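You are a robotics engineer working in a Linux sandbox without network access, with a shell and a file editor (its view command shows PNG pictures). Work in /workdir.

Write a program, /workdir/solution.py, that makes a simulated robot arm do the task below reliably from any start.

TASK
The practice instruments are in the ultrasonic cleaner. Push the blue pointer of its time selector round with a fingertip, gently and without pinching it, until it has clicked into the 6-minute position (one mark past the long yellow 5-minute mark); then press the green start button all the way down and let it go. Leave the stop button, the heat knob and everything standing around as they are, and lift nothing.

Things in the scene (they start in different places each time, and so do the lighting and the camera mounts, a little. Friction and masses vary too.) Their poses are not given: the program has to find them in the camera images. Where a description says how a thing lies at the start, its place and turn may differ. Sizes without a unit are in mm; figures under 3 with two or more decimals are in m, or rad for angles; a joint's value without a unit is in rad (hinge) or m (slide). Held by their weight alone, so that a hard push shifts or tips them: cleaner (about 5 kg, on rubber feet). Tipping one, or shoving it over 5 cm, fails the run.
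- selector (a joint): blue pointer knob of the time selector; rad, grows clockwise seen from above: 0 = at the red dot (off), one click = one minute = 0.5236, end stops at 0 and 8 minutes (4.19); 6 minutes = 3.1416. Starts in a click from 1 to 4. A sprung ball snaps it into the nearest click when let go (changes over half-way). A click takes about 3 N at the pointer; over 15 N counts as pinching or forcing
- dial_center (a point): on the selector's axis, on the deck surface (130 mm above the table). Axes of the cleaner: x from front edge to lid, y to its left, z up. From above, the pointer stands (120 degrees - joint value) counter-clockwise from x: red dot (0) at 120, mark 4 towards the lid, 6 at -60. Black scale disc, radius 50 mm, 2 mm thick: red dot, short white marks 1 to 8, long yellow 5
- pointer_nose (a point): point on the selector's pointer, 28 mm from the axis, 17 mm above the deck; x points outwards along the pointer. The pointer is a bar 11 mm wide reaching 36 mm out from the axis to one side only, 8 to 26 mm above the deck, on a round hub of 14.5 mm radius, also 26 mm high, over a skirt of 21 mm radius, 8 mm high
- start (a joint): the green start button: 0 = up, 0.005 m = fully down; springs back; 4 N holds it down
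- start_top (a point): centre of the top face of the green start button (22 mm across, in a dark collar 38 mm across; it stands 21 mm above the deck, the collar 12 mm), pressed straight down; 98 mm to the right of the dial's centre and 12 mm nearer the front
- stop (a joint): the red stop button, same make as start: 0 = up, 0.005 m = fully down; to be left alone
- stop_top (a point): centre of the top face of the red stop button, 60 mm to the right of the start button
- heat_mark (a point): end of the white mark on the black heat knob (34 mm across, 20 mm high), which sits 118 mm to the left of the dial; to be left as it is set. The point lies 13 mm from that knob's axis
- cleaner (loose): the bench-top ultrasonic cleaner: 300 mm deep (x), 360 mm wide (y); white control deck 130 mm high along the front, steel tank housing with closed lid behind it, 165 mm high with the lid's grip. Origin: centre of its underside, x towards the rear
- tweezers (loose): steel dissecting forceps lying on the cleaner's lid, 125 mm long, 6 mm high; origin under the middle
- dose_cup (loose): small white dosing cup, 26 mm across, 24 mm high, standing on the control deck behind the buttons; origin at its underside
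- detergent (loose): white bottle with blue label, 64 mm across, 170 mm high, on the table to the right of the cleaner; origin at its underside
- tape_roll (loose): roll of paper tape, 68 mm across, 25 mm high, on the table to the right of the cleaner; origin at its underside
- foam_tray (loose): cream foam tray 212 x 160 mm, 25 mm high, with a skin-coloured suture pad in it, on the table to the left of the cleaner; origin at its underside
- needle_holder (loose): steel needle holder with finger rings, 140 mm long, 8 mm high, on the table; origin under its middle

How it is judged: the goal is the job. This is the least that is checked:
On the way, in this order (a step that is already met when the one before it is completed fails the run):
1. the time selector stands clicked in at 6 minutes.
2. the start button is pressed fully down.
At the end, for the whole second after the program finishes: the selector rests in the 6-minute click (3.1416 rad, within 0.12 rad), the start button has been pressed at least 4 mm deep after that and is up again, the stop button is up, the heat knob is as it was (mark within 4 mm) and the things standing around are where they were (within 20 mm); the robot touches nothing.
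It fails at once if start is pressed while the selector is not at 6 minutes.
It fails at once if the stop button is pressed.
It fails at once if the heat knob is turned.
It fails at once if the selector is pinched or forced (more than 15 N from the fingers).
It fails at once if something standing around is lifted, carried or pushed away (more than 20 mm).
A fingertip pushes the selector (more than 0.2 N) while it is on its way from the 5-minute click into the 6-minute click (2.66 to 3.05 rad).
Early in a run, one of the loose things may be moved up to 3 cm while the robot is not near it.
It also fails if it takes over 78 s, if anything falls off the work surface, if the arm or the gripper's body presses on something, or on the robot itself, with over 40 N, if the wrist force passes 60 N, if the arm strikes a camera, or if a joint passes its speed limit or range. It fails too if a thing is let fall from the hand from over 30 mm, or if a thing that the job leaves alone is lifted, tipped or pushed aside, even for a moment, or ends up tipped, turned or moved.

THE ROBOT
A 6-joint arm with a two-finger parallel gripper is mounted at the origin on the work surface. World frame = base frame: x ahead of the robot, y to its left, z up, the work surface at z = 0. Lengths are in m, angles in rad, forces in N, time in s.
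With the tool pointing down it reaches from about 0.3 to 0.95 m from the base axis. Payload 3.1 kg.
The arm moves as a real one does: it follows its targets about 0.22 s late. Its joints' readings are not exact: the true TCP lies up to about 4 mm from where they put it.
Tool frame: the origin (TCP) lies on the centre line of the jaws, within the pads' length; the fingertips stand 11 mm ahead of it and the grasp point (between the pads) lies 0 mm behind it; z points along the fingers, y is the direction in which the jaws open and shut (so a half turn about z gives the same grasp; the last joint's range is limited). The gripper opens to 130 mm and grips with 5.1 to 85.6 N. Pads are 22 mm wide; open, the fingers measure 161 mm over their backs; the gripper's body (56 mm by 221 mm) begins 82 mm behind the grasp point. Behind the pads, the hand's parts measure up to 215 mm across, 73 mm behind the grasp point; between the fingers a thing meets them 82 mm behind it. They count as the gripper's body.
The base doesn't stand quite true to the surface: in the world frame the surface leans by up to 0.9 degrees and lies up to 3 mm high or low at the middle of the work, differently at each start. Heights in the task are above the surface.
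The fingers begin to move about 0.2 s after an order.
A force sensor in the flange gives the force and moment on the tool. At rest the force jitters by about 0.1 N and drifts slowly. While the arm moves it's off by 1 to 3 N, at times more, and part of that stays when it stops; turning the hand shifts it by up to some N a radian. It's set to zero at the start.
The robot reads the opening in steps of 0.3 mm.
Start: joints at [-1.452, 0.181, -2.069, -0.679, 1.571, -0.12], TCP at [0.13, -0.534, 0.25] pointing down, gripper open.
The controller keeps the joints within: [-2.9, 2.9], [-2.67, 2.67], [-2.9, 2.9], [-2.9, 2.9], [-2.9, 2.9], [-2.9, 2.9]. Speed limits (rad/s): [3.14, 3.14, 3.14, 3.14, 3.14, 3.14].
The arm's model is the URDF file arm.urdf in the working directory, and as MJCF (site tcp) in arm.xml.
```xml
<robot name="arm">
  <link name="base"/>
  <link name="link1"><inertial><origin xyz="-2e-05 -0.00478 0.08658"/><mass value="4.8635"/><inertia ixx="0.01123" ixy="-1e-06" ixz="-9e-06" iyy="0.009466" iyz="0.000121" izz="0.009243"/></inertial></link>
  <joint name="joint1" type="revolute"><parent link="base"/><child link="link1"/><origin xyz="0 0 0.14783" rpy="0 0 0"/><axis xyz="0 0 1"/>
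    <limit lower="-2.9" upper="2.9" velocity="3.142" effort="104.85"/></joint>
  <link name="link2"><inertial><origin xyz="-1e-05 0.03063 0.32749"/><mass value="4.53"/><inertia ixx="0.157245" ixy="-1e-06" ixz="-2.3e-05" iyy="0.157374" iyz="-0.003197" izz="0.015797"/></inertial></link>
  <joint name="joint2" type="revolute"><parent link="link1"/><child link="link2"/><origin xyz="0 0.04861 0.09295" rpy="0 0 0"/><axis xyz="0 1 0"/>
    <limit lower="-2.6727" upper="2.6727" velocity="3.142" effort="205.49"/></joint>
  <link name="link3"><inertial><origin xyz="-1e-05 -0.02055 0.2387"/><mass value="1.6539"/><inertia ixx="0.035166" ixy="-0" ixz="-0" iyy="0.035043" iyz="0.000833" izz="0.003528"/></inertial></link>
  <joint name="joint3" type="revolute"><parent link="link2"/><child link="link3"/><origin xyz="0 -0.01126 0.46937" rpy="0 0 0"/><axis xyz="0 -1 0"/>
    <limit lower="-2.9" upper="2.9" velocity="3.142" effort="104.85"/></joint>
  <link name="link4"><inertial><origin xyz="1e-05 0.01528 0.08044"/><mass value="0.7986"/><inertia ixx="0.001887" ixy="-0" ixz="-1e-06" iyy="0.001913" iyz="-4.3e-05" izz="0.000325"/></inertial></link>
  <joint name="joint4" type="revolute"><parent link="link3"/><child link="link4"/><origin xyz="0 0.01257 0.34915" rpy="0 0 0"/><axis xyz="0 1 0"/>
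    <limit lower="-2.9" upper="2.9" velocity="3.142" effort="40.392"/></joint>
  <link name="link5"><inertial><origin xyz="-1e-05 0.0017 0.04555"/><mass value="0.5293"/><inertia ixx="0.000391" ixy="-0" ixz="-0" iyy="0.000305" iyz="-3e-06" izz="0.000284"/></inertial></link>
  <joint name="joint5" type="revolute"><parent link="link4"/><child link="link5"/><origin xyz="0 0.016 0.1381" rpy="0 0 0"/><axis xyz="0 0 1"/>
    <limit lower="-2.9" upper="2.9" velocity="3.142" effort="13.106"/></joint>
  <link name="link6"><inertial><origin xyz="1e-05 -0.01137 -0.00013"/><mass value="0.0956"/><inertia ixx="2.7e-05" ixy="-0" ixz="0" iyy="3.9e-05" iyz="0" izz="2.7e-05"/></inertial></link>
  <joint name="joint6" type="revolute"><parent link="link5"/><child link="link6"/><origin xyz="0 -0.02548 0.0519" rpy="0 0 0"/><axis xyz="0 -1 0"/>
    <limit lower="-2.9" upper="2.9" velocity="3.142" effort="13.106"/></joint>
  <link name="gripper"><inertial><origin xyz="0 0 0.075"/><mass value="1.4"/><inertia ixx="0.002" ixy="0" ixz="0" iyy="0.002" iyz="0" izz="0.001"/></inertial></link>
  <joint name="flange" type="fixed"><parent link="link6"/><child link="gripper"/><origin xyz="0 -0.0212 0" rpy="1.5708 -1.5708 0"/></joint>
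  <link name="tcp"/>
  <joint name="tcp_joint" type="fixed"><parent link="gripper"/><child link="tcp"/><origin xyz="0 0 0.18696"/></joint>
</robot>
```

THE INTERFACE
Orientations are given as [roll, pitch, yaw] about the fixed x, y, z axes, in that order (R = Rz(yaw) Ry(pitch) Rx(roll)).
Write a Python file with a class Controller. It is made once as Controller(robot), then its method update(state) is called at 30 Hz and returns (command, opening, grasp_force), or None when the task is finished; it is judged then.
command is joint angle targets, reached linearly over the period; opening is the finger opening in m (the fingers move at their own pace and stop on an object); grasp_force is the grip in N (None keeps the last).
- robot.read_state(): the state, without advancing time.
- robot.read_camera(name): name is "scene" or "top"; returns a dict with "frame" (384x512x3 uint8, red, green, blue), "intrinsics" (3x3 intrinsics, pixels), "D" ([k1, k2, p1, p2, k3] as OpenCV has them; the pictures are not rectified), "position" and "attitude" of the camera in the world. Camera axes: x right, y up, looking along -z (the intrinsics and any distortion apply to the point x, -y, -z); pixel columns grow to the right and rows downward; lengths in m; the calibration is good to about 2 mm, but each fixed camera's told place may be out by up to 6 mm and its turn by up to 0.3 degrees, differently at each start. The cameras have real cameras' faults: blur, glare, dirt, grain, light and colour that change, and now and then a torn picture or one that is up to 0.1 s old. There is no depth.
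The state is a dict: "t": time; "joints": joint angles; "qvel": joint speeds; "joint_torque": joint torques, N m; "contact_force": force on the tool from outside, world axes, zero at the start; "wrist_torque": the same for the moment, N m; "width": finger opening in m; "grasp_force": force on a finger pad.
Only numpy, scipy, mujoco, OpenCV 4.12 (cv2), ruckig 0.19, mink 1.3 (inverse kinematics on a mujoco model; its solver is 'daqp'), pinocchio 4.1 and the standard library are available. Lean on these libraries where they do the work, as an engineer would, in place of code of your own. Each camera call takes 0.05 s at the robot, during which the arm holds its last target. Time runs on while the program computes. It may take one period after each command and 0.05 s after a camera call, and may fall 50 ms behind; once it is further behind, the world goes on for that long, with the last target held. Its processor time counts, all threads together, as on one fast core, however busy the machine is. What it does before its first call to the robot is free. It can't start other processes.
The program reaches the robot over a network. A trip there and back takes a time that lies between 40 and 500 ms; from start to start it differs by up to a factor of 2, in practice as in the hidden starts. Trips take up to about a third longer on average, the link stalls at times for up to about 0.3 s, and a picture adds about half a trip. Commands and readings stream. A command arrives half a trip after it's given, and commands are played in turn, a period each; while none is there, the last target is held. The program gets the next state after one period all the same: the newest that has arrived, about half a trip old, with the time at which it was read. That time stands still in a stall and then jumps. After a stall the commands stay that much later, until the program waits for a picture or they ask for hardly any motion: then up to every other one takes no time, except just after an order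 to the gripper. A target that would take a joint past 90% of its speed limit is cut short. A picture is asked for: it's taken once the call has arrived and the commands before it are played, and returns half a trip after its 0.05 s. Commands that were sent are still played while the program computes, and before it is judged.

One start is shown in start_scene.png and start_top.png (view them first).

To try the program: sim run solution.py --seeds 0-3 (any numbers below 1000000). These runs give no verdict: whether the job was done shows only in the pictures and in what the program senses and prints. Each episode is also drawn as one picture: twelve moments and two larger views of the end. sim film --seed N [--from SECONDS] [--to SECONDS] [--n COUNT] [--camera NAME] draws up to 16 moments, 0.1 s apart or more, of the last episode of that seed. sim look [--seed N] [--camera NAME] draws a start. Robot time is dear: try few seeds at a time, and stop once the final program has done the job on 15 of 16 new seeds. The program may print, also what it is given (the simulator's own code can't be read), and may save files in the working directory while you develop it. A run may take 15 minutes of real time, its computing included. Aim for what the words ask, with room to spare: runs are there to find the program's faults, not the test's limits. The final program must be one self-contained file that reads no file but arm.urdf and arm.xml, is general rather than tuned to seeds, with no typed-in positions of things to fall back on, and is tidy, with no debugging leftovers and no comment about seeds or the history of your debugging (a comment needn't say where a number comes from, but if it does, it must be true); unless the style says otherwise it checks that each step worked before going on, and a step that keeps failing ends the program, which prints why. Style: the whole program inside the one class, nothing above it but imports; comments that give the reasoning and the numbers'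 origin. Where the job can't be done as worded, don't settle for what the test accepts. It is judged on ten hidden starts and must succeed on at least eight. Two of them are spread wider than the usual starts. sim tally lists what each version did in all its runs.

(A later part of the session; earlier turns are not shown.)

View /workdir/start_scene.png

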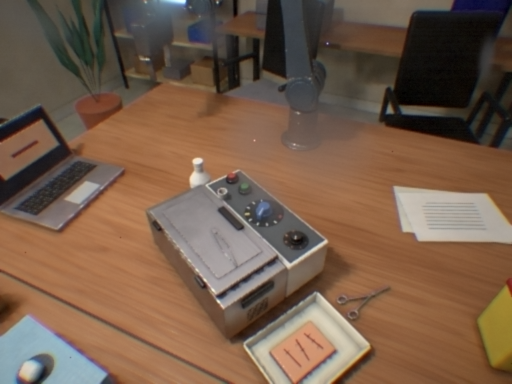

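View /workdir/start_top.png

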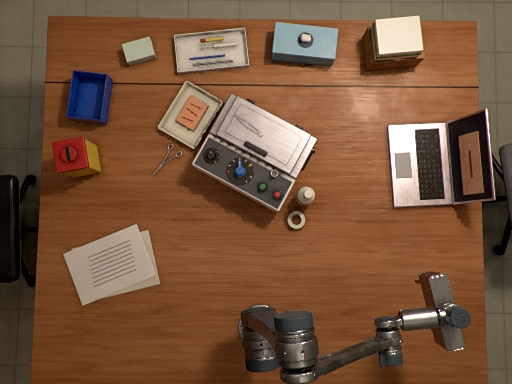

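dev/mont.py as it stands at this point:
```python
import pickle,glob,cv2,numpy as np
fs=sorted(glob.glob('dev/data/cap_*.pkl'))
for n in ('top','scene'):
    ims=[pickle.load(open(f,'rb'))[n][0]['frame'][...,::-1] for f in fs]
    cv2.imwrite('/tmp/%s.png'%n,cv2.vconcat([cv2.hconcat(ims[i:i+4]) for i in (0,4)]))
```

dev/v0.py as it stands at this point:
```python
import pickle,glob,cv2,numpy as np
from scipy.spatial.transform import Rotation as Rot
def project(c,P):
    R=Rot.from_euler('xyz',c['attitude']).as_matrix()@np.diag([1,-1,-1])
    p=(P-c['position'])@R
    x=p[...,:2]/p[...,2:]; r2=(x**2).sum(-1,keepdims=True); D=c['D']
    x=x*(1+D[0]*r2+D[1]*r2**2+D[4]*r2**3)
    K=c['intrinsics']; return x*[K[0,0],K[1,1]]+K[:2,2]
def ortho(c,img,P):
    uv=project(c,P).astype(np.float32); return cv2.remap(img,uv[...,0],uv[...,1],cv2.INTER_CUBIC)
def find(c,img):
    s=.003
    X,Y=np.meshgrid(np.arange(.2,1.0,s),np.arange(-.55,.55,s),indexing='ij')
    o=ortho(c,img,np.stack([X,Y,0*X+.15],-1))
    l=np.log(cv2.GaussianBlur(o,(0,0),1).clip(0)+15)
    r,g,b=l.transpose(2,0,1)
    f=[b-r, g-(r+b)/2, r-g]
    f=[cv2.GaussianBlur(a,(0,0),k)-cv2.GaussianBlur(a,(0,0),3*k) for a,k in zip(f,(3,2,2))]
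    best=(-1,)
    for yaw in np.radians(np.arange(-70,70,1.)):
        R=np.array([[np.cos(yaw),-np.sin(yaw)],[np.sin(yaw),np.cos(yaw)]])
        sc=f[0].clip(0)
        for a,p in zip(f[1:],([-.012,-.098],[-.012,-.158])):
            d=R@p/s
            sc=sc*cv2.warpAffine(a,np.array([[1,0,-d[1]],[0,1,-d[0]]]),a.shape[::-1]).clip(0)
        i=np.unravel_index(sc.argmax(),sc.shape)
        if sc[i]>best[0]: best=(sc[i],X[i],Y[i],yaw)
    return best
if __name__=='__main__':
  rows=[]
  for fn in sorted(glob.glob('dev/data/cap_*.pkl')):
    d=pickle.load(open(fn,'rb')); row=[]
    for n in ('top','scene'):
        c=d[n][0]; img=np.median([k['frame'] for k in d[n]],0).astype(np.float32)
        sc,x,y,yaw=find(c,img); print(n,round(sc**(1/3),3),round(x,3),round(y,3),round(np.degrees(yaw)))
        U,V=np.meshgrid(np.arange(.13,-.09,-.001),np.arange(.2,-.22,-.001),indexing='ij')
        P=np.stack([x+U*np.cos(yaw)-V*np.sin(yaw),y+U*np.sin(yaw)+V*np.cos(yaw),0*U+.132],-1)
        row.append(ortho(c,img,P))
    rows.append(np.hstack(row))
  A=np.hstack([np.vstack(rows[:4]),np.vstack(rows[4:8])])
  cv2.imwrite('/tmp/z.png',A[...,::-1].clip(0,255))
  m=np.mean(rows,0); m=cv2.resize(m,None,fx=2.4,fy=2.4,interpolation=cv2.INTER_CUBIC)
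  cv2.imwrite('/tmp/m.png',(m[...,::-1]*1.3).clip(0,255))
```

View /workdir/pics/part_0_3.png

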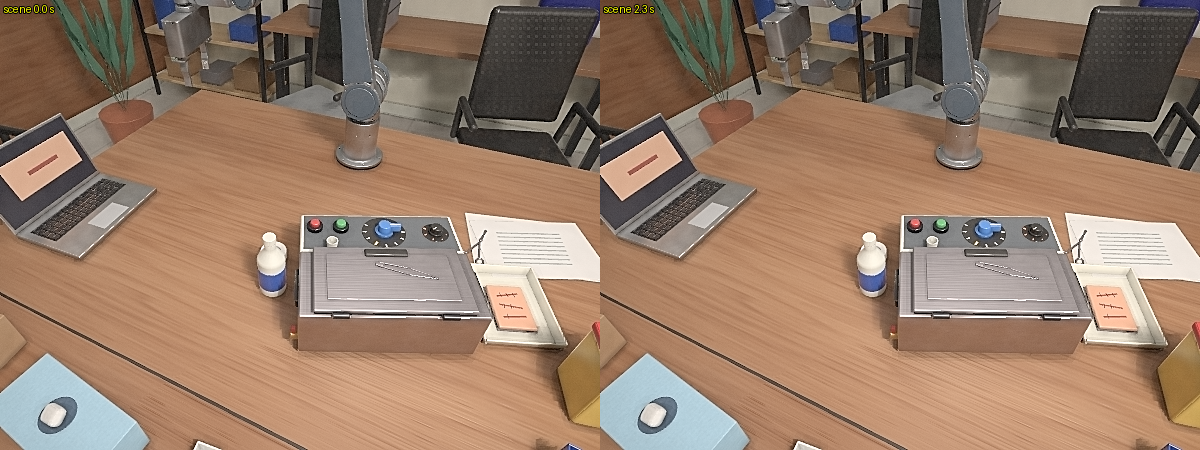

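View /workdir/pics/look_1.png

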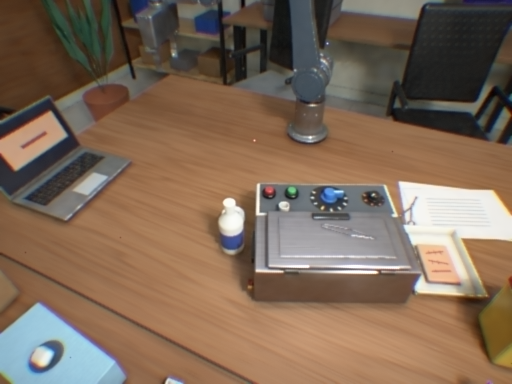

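```bash
cd /workdir; cat > dev/v1.py <<'E'
import pickle,glob,cv2,numpy as np,time,sys
sys.path.insert(0,'dev')
from v0 import *
from scipy.optimize import least_squares
from scipy.special import expit
def rot(a): return np.array([[np.cos(a),-np.sin(a)],[np.sin(a),np.cos(a)]])
def patch(c,img,pose):
    x,y,yaw=pose
    cor=np.array([[.07,.18],[.07,-.2],[-.09,-.2],[-.09,.18]])@rot(yaw).T+[x,y]
    uv=project(c,np.c_[cor,[.13]*4])
    m=np.zeros(img.shape[:2],np.uint8); cv2.fillConvexPoly(m,np.round(uv).astype(np.int32),1)
    v,u=np.nonzero(m)
    n=cv2.undistortPoints(np.c_[u,v].astype(float)[:,None],c['intrinsics'],c['D'])[:,0]
    ray=np.c_[n[:,0],-n[:,1],-np.ones(len(n))]@Rot.from_euler('xyz',c['attitude']).as_matrix().T
    slope=ray[:,:2]/ray[:,2:]
    foot=c['position'][:2]+slope*(.13-c['position'][2])
    p=(foot-[x,y])@rot(yaw); top=p+.022*slope@rot(yaw)
    keep=(p[:,0]>-.060)&(p[:,1]<.162)&(p[:,1]>-.188)&(top[:,0]<.062)&(p[:,0]<.05)&~((p[:,0]>.012)&(p[:,1]<-.06))
    return dict(foot=foot[keep],slope=slope[keep],rgb=img[v,u][keep],uv=(v[keep],u[keep]),
       px=np.linalg.norm(c['position']-[x,y,.13])/c['intrinsics'][0,0])
def layers(P,pose,ang,soft=.45):
    p=(P['foot']-pose[:2])@rot(pose[2])*1000; s=P['slope']@rot(pose[2])
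    p=p[:,0]+1j*p[:,1]; s=s[:,0]+1j*s[:,1]
    def cyl(c,r,z0,z1):
        z=np.clip(((c-p)*s.conj()).real/(abs(s)**2+1e-9),z0,z1); return abs(p+s*z-c)-r
    def box(q,cx,hx,hy): return np.maximum(abs(q.real-cx)-hx,abs(q.imag)-hy)
    def bar(a,r0,r1,w,z): return box((p+s*z)*np.exp(-1j*a),(r0+r1)/2,(r1-r0)/2,w/2)
    A=lambda k:np.radians(120-30*k)
    a=np.radians(120)-ang
    g,r,h=-12-98j,-12-158j,118j
    L=[box(p+13j,0,54,170),
       np.minimum(cyl(0,50,2,2),cyl(h,30,1,1)),
       np.min([bar(A(k),39,48,4,2) for k in (1,2,3,4,6,7,8)],0),
       bar(A(5),35,49,5,2), cyl(43*np.exp(1j*A(0)),5,2,2),
       cyl(h,17,0,20), np.minimum(cyl(g,19,0,12),cyl(r,19,0,12)),
       cyl(g,11,12,21),cyl(g,11,21,21),cyl(r,11,12,21),cyl(r,11,21,21),
       cyl(0,21,2,8),
       np.min([cyl(0,14.5,8,26)]+[bar(a,0,36,11,z) for z in (8,14,20,26)],0),
       np.minimum(cyl(0,14.5,26,26),bar(a,0,36,11,26)),
       bar(a,12,34,3,26)]
    al=expit(-np.array(L)/(soft*P['px']*1000))
    M=np.empty((len(L)+3,len(p))); free=np.ones(len(p))
    for i in range(len(L))[::-1]:
        M[i]=al[i]*free; free=free*(1-al[i])
    M[-3]=free; M[-2]=p.real/100; M[-1]=p.imag/100
    return M.T
def resid(P,pose,ang,soft=.45):
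    M=layers(P,pose,ang,soft); C=np.linalg.solve(M.T@M+1e-3*np.eye(M.shape[1]),M.T@P['rgb'])
    return P['rgb']-M@C
def fit(c,img,pose):
    pose=np.array(pose); ang=np.radians(75)
    for soft in (1.,.45):
        P=patch(c,img,pose)
        r=least_squares(lambda v:resid(P,v,ang,soft).ravel(),pose,x_scale=[.003,.003,.03],loss='soft_l1',f_scale=15,max_nfev=10,ftol=1e-4)
        pose=r.x
        cost=np.array([(resid(P,pose,k*np.pi/6)**2).sum() for k in range(9)]); ang=cost.argmin()*np.pi/6
    e=resid(P,pose,ang)
    return pose,cost,P,e
if __name__=='__main__':
  rows=[]
  for fn in sorted(glob.glob('dev/data/cap_*.pkl')):
    d=pickle.load(open(fn,'rb')); row=[];init=None;ps=[]
    for n in ('top','scene'):
        c=d[n][0]; img=np.median([k['frame'] for k in d[n]],0).astype(np.float32)
        if init is None: init=find(c,img)[1:]
        t=time.process_time()
        pose,cost,P,e=fit(c,img,init); ps.append(pose)
        print(n,(pose*[1000,1000,57.3]).round(1),cost.argmin(),(cost/cost.min()).round(2),'R2',round(1-(e**2).sum()/((P['rgb']-P['rgb'].mean(0))**2).sum(),2),len(e),round(time.process_time()-t,2))
        im2=img.copy(); im2[P['uv']]=P['rgb']-e
        x,y,yaw=pose
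        U,V=np.meshgrid(np.arange(.1,-.09,-.001),np.arange(.2,-.22,-.001),indexing='ij')
        G=np.stack([x+U*np.cos(yaw)-V*np.sin(yaw),y+U*np.sin(yaw)+V*np.cos(yaw),0*U+.132],-1)
        row+=[ortho(c,img,G),ortho(c,im2,G)]
    print('   diff',((ps[1]-ps[0])*[1000,1000,57.3]).round(1))
    rows.append(np.hstack(row))
  cv2.imwrite('/tmp/z.png',np.vstack(rows)[...,::-1].clip(0,255).astype(np.uint8))
  m=np.mean(rows,0); m=np.vstack([np.hstack([m[:,:420],m[:,840:1260]]),np.hstack([m[:,420:840],m[:,1260:]])]); m=cv2.resize(m,None,fx=2.4,fy=2.4,interpolation=cv2.INTER_CUBIC)
  cv2.imwrite('/tmp/m.png',(m[...,::-1]*1.3).clip(0,255).astype(np.uint8))
E
OMP_NUM_THREADS=1 OPENBLAS_NUM_THREADS=1 python dev/v1.py
```

View /tmp/m.png

```text
top [474.8 204.6  24.1] 1 [1.32 1.   1.32 1.32 1.33 1.32 1.32 1.32 1.32] R2 0.85 2539 0.18
scene [478.8 211.5  23.8] 1 [1.21 1.   1.32 1.47 1.36 1.4  1.47 1.53 1.52] R2 0.82 3070 0.23
   diff [ 4.   6.9 -0.3]
top [610.1   0.9   7.4] 1 [1.34 1.   1.33 1.35 1.35 1.38 1.34 1.33 1.33] R2 0.89 2501 0.16
scene [623.4  -8.1   7.6] 1 [1.3  1.   1.42 1.42 1.42 1.44 1.43 1.42 1.4 ] R2 0.86 3604 0.31
   diff [13.4 -9.   0.2]
top [544.2  96.2   1.7] 1 [1.31 1.   1.32 1.32 1.31 1.3  1.31 1.3  1.31] R2 0.85 2512 0.16
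scene [538.2 100.    2.5] 1 [1.25 1.   1.41 1.36 1.41 1.47 1.46 1.44 1.42] R2 0.81 3095 0.18
   diff [-5.9  3.8  0.7]
top [527.7 179.   -2.2] 2 [1.13 1.13 1.   1.12 1.11 1.1  1.09 1.09 1.1 ] R2 0.78 2586 0.18
scene [509.9 173.4  -1.4] 2 [1.57 1.46 1.   1.52 1.56 1.55 1.55 1.54 1.52] R2 0.86 3245 0.28
   diff [-17.8  -5.6   0.8]
top [569.4 -22.8 -14. ] 2 [1.12 1.12 1.   1.11 1.12 1.11 1.11 1.11 1.12] R2 0.89 2499 0.17
scene [567.9 -26.2 -13.8] 2 [1.14 1.13 1.   1.14 1.14 1.13 1.13 1.12 1.12] R2 0.82 2959 0.2
   diff [-1.6 -3.3  0.2]
top [447.9  70.5   3.6] 2 [1.25 1.24 1.   1.25 1.25 1.24 1.25 1.24 1.24] R2 0.82 2599 0.16
scene [440.5  73.8   3.8] 2 [1.4  1.29 1.   1.26 1.26 1.36 1.41 1.38 1.32] R2 0.79 2593 0.21
   diff [-7.5  3.3  0.2]
top [551.  106.3 -23.8] 4 [1.34 1.33 1.33 1.32 1.   1.33 1.31 1.32 1.31] R2 0.89 2553 0.17
scene [551.8 103.4 -23. ] 4 [1.56 1.5  1.38 1.36 1.   1.36 1.48 1.43 1.38] R2 0.88 3600 0.19
   diff [ 0.8 -3.   0.8]
top [514.1  76.3   2.3] 1 [1.17 1.   1.17 1.17 1.17 1.16 1.16 1.17 1.17] R2 0.82 2564 0.26
scene [518.1  79.9   1.3] 1 [1.1  1.   1.08 1.12 1.09 1.07 1.09 1.11 1.1 ] R2 0.84 2983 0.34
   diff [ 4.   3.5 -0.9]
Traceback (most recent call last):
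  File "/workdir/dev/v1.py", line 77, in <module>
    m=np.mean(rows,0); m=np.vstack([np.hstack([m[:,:420],m[:,840:1260]]),np.hstack([m[:,420:840],m[:,1260:]])]); m=cv2.resize(m,None,fx=2.4,fy=2.4,interpolation=cv2.INTER_CUBIC)
                         ~~~~~~~~~^^^^^^^^^^^^^^^^^^^^^^^^^^^^^^^^^^^^^^^^^^^^^^^^^^^^^^^^^^^^^^^^^^^^^^^^^^^^^
ValueError: all the input array dimensions except for the concatenation axis must match exactly, but along dimension 1, the array at index 0 has size 840 and the array at index 1 has size 844
```

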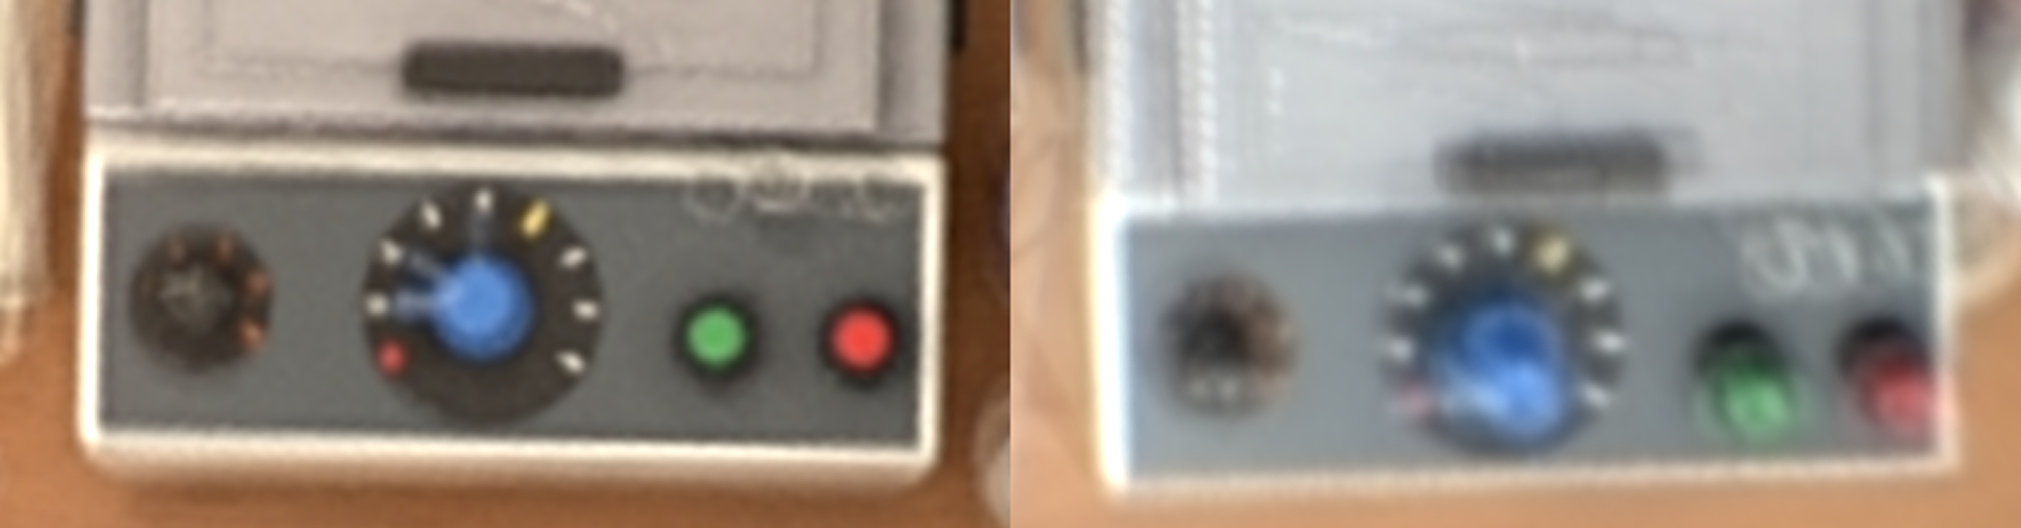

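```bash
cd /workdir; sed -i 's/np.arange(.2,-.22,-.001),indexing/np.linspace(.2,-.219,420),indexing/' dev/v1.py; OMP_NUM_THREADS=1 OPENBLAS_NUM_THREADS=1 python dev/v1.py >/dev/null
python - <<'E'
src=open('dev/v0.py').read().split("if __name__")[0]+open('dev/v1.py').read().split("if __name__")[0].replace("from v0 import *","")
src+='''
import mujoco,mink,ruckig
class Controller:
    def __init__(s,robot):
        s.r=robot; s.m=mujoco.MjModel.from_xml_path('arm.xml'); s.cfg=mink.Configuration(s.m); s.d=mujoco.MjData(s.m)
        s.task=mink.FrameTask('tcp','site',1.,1.); s.g=s.job(); s.open=.0; s.log=[]; s.pics=[]; s.tag=''
    def fk(s,q):
        s.d.qpos[:]=q; mujoco.mj_kinematics(s.m,s.d); R=s.d.site_xmat[0].reshape(3,3)
        return np.r_[s.d.site_xpos[0]+.011*R[:,2],np.arctan2(R[1,0],R[0,0])]
    def ik(s,p):
        R=mink.SO3.from_rpy_radians(np.pi,0,p[3])
        s.task.set_target(mink.SE3.from_rotation_and_translation(R,p[:3]+[0,0,.011]))
        s.cfg.update(s.q)
        for _ in range(3): s.cfg.integrate_inplace(mink.solve_ik(s.cfg,[s.task],1.,'daqp'),1.)
        s.q=s.cfg.q; s.p=np.array(p)
    def update(s,st):
        s.st=st
        try: next(s.g)
        except StopIteration:
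            pickle.dump((s.log,s.pics),open('/workdir/dev/data/ex_%d.pkl'%time.time_ns(),'wb')); return None
        s.log.append((s.tag,st,s.p.copy(),s.fk(st['joints']),s.q.copy()))
        return s.q,s.open,20.
    def move(s,p,v=.25,w=1.2):
        p0=s.p.copy(); p=np.array(p,float); T=max(np.linalg.norm(p[:3]-p0[:3])/v,abs(p[3]-p0[3])/w)*1.5+.3; n=int(T*30)
        for i in range(1,n+1):
            u=i/n; s.ik(p0+(p-p0)*u*u*(3-2*u)); yield
    def wait(s,t):
        for _ in range(int(t*30)): yield
    def probe(s,d,v,dist,thr=4):
        yield from s.wait(.7); f0=s.st['contact_force'].copy(); p0=s.p.copy(); d=np.array(d,float)
        for i in range(int(dist/v*30)):
            s.ik(p0+np.r_[d,0]*v*i/30); yield
            if -(s.st['contact_force']-f0)@d>thr: break
        yield from s.wait(.7)
        yield from s.move(p0,.05)
    def snap(s):
        yield from s.wait(.6)
        s.pics.append((s.p.copy(),s.st,[s.r.read_camera('scene') for _ in range(2)],s.r.read_camera('top')))
    def job(s):
        s.q=s.st['joints'].copy(); s.p=s.fk(s.q); ps=[]; init=None
        for n in ('top','scene'):
            cs=[s.r.read_camera(n) for _ in range(2)]; img=np.mean([c['frame'] for c in cs],0).astype(np.float32)
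            if init is None: init=find(cs[0],img)[1:]
            ps.append(fit(cs[0],img,init)[0])
        print(ps); x,y,yaw=np.mean(ps,0)
        W=lambda u,v,z,a=0: np.r_[[x,y]+rot(yaw)@[u,v],.13+z,yaw+a]
        s.tag='go'
        yield from s.move([.38,-.3,.3,-.8]); yield from s.move(W(-.03,0,.08))
        s.tag='snap'
        for a in (0,-np.pi/2):
            yield from s.move(W(-.15,0,.0+.08,a)); yield from s.move(W(-.15,0,.03,a)); yield from s.snap()
        yield from s.move(W(-.15,0,.08))
        yield from s.move(W(-.03,.068,.05)); yield from s.move(W(-.03,.068,.014),.1)
        s.tag='z'; yield from s.probe([0,0,-1],.006,.03)
        s.tag='go'; yield from s.move(W(-.03,.068,.05)); yield from s.move(W(-.1,.0,.05)); yield from s.move(W(-.1,.0,-.015),.1)
        s.tag='x'; yield from s.probe([np.cos(yaw),np.sin(yaw),0],.008,.045)
        s.tag='go'; yield from s.move(W(-.1,.0,.08))
        yield from s.wait(.5)
'''
open('dev/explore.py','w').write(src)
E
sim run dev/explore.py --seeds 1
```

View /tmp/m.png

```text
seed 1: ran (33.25 s, 0.28 s of it while the program computed)
  peaks (forces smoothed over 0.04 s; joint_speed as a share of its limit): {'wrist_N': 37.39, 'joint_speed': 0.34}
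  printed:
    [array([0.61005655, 0.00091688, 0.12928494]), array([ 0.62340281, -0.00814695,  0.13309664])]
seed 1 drawn, picture: /workdir/pics/film_9_1.png
1 run
```

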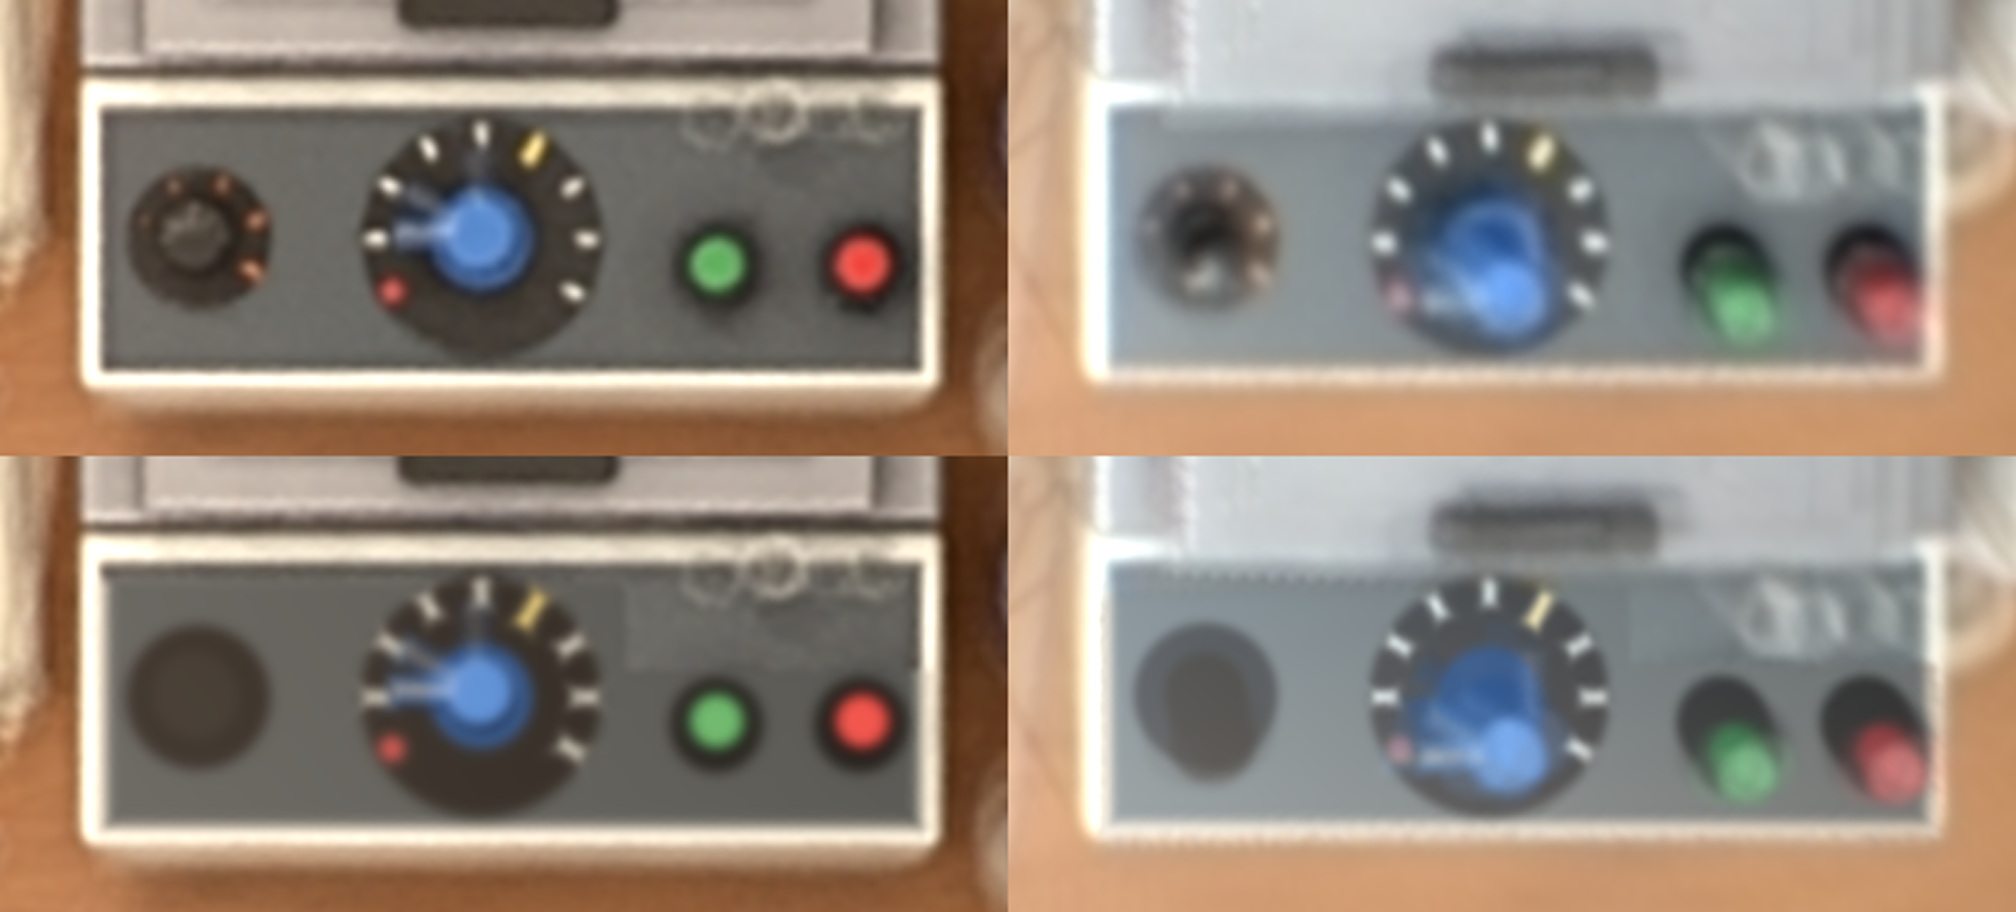

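```bash
cd /workdir; cat > dev/plot.py <<'E'
import cv2,numpy as np
def plot(panels,t,fn,W=1800,H=230):
    out=[]
    for name,Y in panels:
        Y=np.array(Y,float).reshape(len(t),-1); im=np.full((H,W,3),255,np.uint8)
        lo,hi=np.nanmin(Y),np.nanmax(Y); hi+=1e-9
        X=(60+(t-t[0])/(t[-1]-t[0])*(W-70))
        f=lambda y:(H-15-(y-lo)/(hi-lo)*(H-35))
        st=10**np.floor(np.log10((hi-lo)/3)); st*= 5 if (hi-lo)/st>20 else 2 if (hi-lo)/st>10 else 1
        for g in np.arange(np.ceil(lo/st)*st,hi,st):
            cv2.line(im,(60,int(f(g))),(W,int(f(g))),(220,)*3); cv2.putText(im,'%.4g'%g,(2,int(f(g))+4),0,.4,(0,0,0))
        for g in np.arange(np.ceil(t[0]),t[-1]):
            x=int(60+(g-t[0])/(t[-1]-t[0])*(W-70)); cv2.line(im,(x,0),(x,H),(220,)*3); cv2.putText(im,'%d'%g,(x,H-2),0,.35,(0,0,0))
        for k in range(Y.shape[1]):
            cv2.polylines(im,[np.c_[X,f(Y[:,k])].astype(np.int32)],False,[(0,0,220),(0,150,0),(220,0,0),(0,0,0),(200,0,200),(0,160,200)][k],1,cv2.LINE_AA)
        cv2.putText(im,name,(70,14),0,.5,(0,0,0)); out.append(im)
    cv2.imwrite(fn,np.vstack(out))
E
python - <<'E'
import sys,pickle,glob,numpy as np,cv2
sys.path.insert(0,'dev'); from plot import plot; from v0 import project
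log,pics=pickle.load(open(sorted(glob.glob('dev/data/ex_*'))[-1],'rb'))
t=np.array([l[1]['t'] for l in log]);F=np.array([l[1]['contact_force'] for l in log]);C=np.array([l[2] for l in log]);P=np.array([l[3] for l in log])
plot([('F',F.clip(-8,8)),('P-C',(P-C)[:,:3].clip(-.006,.006)*1000),('q-qc',np.array([l[1]['joints']-l[4] for l in log]).clip(-.01,.01)),('C',C[:,:3]),('w',[l[1]['width'] for l in log])],t,'/tmp/p.png')
for tag in 'zx':
    I=[i for i,l in enumerate(log) if l[0]==tag]; k=max(I,key=lambda i:np.linalg.norm(F[i]))
    j=[i for i in I if np.linalg.norm(F[i]-F[I[20]])>3][0]
    for i in range(j-8,j+26): print(tag,round(t[i],2),(C[i,:3]*1000).round(2),(P[i,:3]*1000).round(2),F[i].round(1))
ims=[]
for p,st,sc,tp in pics:
    u,v=project(sc[0],p[:3]).astype(int); im=cv2.resize(np.mean([c['frame'] for c in sc],0)[v-90:v+30,u-60:u+60,::-1].astype(np.uint8),None,fx=7,fy=7,interpolation=cv2.INTER_CUBIC); ims.append(im)
cv2.imwrite('/tmp/z.png',np.hstack(ims))
E
```

View /tmp/p.png

View /tmp/z.png

View /workdir/pics/film_9_1.png

```text
z 20.23 [578.09  59.88 126.6 ] [578.09  59.88 128.59] [1.  4.7 0.8]
z 20.26 [578.09  59.88 126.4 ] [578.1   59.88 128.39] [0.8 4.4 0.4]
z 20.3 [578.09  59.88 126.2 ] [578.09  59.88 128.14] [0.7 4.2 0.1]
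z 20.32 [578.09  59.88 126.  ] [578.08  59.88 128.03] [0.8 4.2 0.2]
z 20.36 [578.09  59.88 125.8 ] [578.08  59.89 127.8 ] [0.5 4.4 0.3]
z 20.4 [578.09  59.88 125.6 ] [578.1   59.88 127.55] [0.7 4.1 0.2]
z 20.42 [578.09  59.88 125.4 ] [578.09  59.9  127.4 ] [ 1.3  4.6 -0. ]
z 20.46 [578.09  59.88 125.2 ] [578.12  59.88 127.25] [0.1 4.3 2.1]
z 20.5 [578.09  59.88 125.2 ] [578.16  59.9  127.18] [-2.4  4.3  5.1]
z 20.52 [578.09  59.88 125.2 ] [578.18  59.9  127.16] [-3.5  4.3  6.8]
z 20.57 [578.09  59.88 125.2 ] [578.19  59.9  127.12] [-5.6  4.   9.3]
z 20.59 [578.09  59.88 125.2 ] [578.22  59.89 127.12] [-6.6  3.9 10.9]
z 20.63 [578.09  59.88 125.2 ] [578.23  59.89 127.07] [-8.3  4.1 13.1]
z 20.67 [578.09  59.88 125.2 ] [578.24  59.9  127.05] [-9.6  4.2 14.5]
z 20.7 [578.09  59.88 125.2 ] [578.25  59.93 127.04] [-10.4   4.2  16. ]
z 20.73 [578.09  59.88 125.2 ] [578.25  59.91 127.02] [-11.2   4.   16.9]
z 20.77 [578.09  59.88 125.2 ] [578.26  59.9  127.01] [-11.6   4.1  17.5]
z 20.8 [578.09  59.88 125.2 ] [578.27  59.9  127.01] [-12.    4.   17.7]
z 20.83 [578.09  59.88 125.2 ] [578.26  59.91 127.01] [-12.2   3.8  18.1]
z 20.86 [578.09  59.88 125.2 ] [578.27  59.9  127.02] [-12.3   3.9  18. ]
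z 20.89 [578.09  59.88 125.2 ] [578.27  59.91 127.  ] [-12.6   4.1  18.3]
z 20.93 [578.09  59.88 125.2 ] [578.27  59.92 127.  ] [-12.5   4.   18.4]
z 20.97 [578.09  59.88 125.2 ] [578.27  59.91 127.01] [-12.4   4.2  18.5]
z 21.0 [578.09  59.88 125.2 ] [578.26  59.92 126.99] [-12.7   4.1  18.7]
z 21.02 [578.09  59.88 125.2 ] [578.29  59.92 127.02] [-12.6   4.   18.6]
z 21.07 [578.09  59.88 125.2 ] [578.28  59.91 127.01] [-12.7   4.3  18.7]
z 21.1 [578.09  59.88 125.2 ] [578.28  59.9  127.  ] [-12.8   4.   18.7]
z 21.12 [578.09  59.88 125.2 ] [578.27  59.92 126.99] [-12.8   4.1  18.7]
z 21.16 [578.09  59.88 125.2 ] [578.27  59.92 127.  ] [-12.8   4.   18.7]
z 21.2 [578.09  59.88 125.29] [578.28  59.91 127.01] [-12.7   4.2  18.8]
z 21.23 [578.09  59.88 125.54] [578.27  59.92 126.99] [-12.8   4.3  18.7]
z 21.26 [578.09  59.88 125.95] [578.28  59.92 127.  ] [-12.6   4.1  18.7]
z 21.29 [578.09  59.88 126.49] [578.28  59.93 127.02] [-12.6   4.1  18.9]
z 21.32 [578.09  59.88 127.16] [578.27  59.91 127.  ] [-12.7   4.1  18.7]
x 28.46 [542.18 -13.45 115.  ] [538.74 -13.9  115.  ] [0.8 4.1 0.2]
x 28.49 [542.44 -13.42 115.  ] [539.02 -13.89 115.  ] [1.1 4.  0.5]
x 28.53 [542.7  -13.38 115.  ] [539.34 -13.82 115.  ] [0.9 4.1 0.6]
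x 28.57 [542.97 -13.35 115.  ] [539.6  -13.79 114.99] [0.6 3.9 0.1]
x 28.59 [543.23 -13.31 115.  ] [539.8  -13.76 114.99] [0.7 4.1 0.4]
x 28.63 [543.5  -13.28 115.  ] [540.13 -13.73 115.  ] [0.6 4.  0.1]
x 28.66 [543.76 -13.24 115.  ] [540.33 -13.7  114.99] [0.8 4.1 0. ]
x 28.7 [544.03 -13.21 115.  ] [540.56 -13.66 114.94] [-1.3  3.9  1.4]
x 28.72 [544.03 -13.21 115.  ] [540.6  -13.66 114.9 ] [-3.8  3.9  3.7]
x 28.77 [544.03 -13.21 115.  ] [540.64 -13.65 114.88] [-6.5  3.7  6.9]
x 28.79 [544.03 -13.21 115.  ] [540.69 -13.65 114.87] [-8.4  3.6  8.5]
x 28.83 [544.03 -13.21 115.  ] [540.72 -13.65 114.84] [-11.3   3.4  10.8]
x 28.86 [544.03 -13.21 115.  ] [540.73 -13.63 114.82] [-12.9   3.2  12.5]
x 28.9 [544.03 -13.21 115.  ] [540.76 -13.62 114.8 ] [-15.5   3.3  14.6]
x 28.92 [544.03 -13.21 115.  ] [540.78 -13.62 114.78] [-17.3   3.2  16.2]
x 28.95 [544.03 -13.21 115.  ] [540.78 -13.63 114.76] [-18.8   3.3  17.4]
x 29.0 [544.03 -13.21 115.  ] [540.82 -13.64 114.75] [-21.6   3.3  20.3]
x 29.02 [544.03 -13.21 115.  ] [540.84 -13.64 114.75] [-22.7   3.4  21.1]
x 29.07 [544.03 -13.21 115.  ] [540.85 -13.64 114.74] [-24.1   3.3  22.2]
x 29.1 [544.03 -13.21 115.  ] [540.85 -13.64 114.73] [-25.1   3.2  22.8]
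x 29.13 [544.03 -13.21 115.  ] [540.86 -13.63 114.72] [-25.7   3.1  23.5]
x 29.17 [544.03 -13.21 115.  ] [540.86 -13.64 114.71] [-26.    3.2  23.9]
x 29.2 [544.03 -13.21 115.  ] [540.86 -13.63 114.7 ] [-26.3   3.1  24.2]
x 29.22 [544.03 -13.21 115.  ] [540.87 -13.63 114.72] [-26.8   3.4  24.2]
x 29.27 [544.03 -13.21 115.  ] [540.88 -13.64 114.72] [-26.8   3.   24.4]
x 29.3 [544.03 -13.21 115.  ] [540.86 -13.63 114.7 ] [-26.9   3.2  24.3]
x 29.33 [544.03 -13.21 115.  ] [540.87 -13.65 114.72] [-26.9   3.   24.4]
x 29.37 [544.03 -13.21 115.  ] [540.86 -13.62 114.7 ] [-27.2   3.4  24.5]
x 29.39 [544.03 -13.21 115.  ] [540.86 -13.63 114.71] [-26.9   3.3  24.8]
x 29.42 [543.95 -13.22 115.  ] [540.86 -13.64 114.72] [-27.2   3.1  24.7]
x 29.47 [543.73 -13.25 115.  ] [540.86 -13.64 114.71] [-27.2   3.2  24.5]
x 29.5 [543.37 -13.29 115.  ] [540.87 -13.64 114.71] [-27.2   3.2  24.6]
x 29.53 [542.89 -13.36 115.  ] [540.87 -13.63 114.72] [-26.9   3.2  24.6]
x 29.57 [542.29 -13.44 115.  ] [540.86 -13.62 114.71] [-27.2   3.1  24.7]
```

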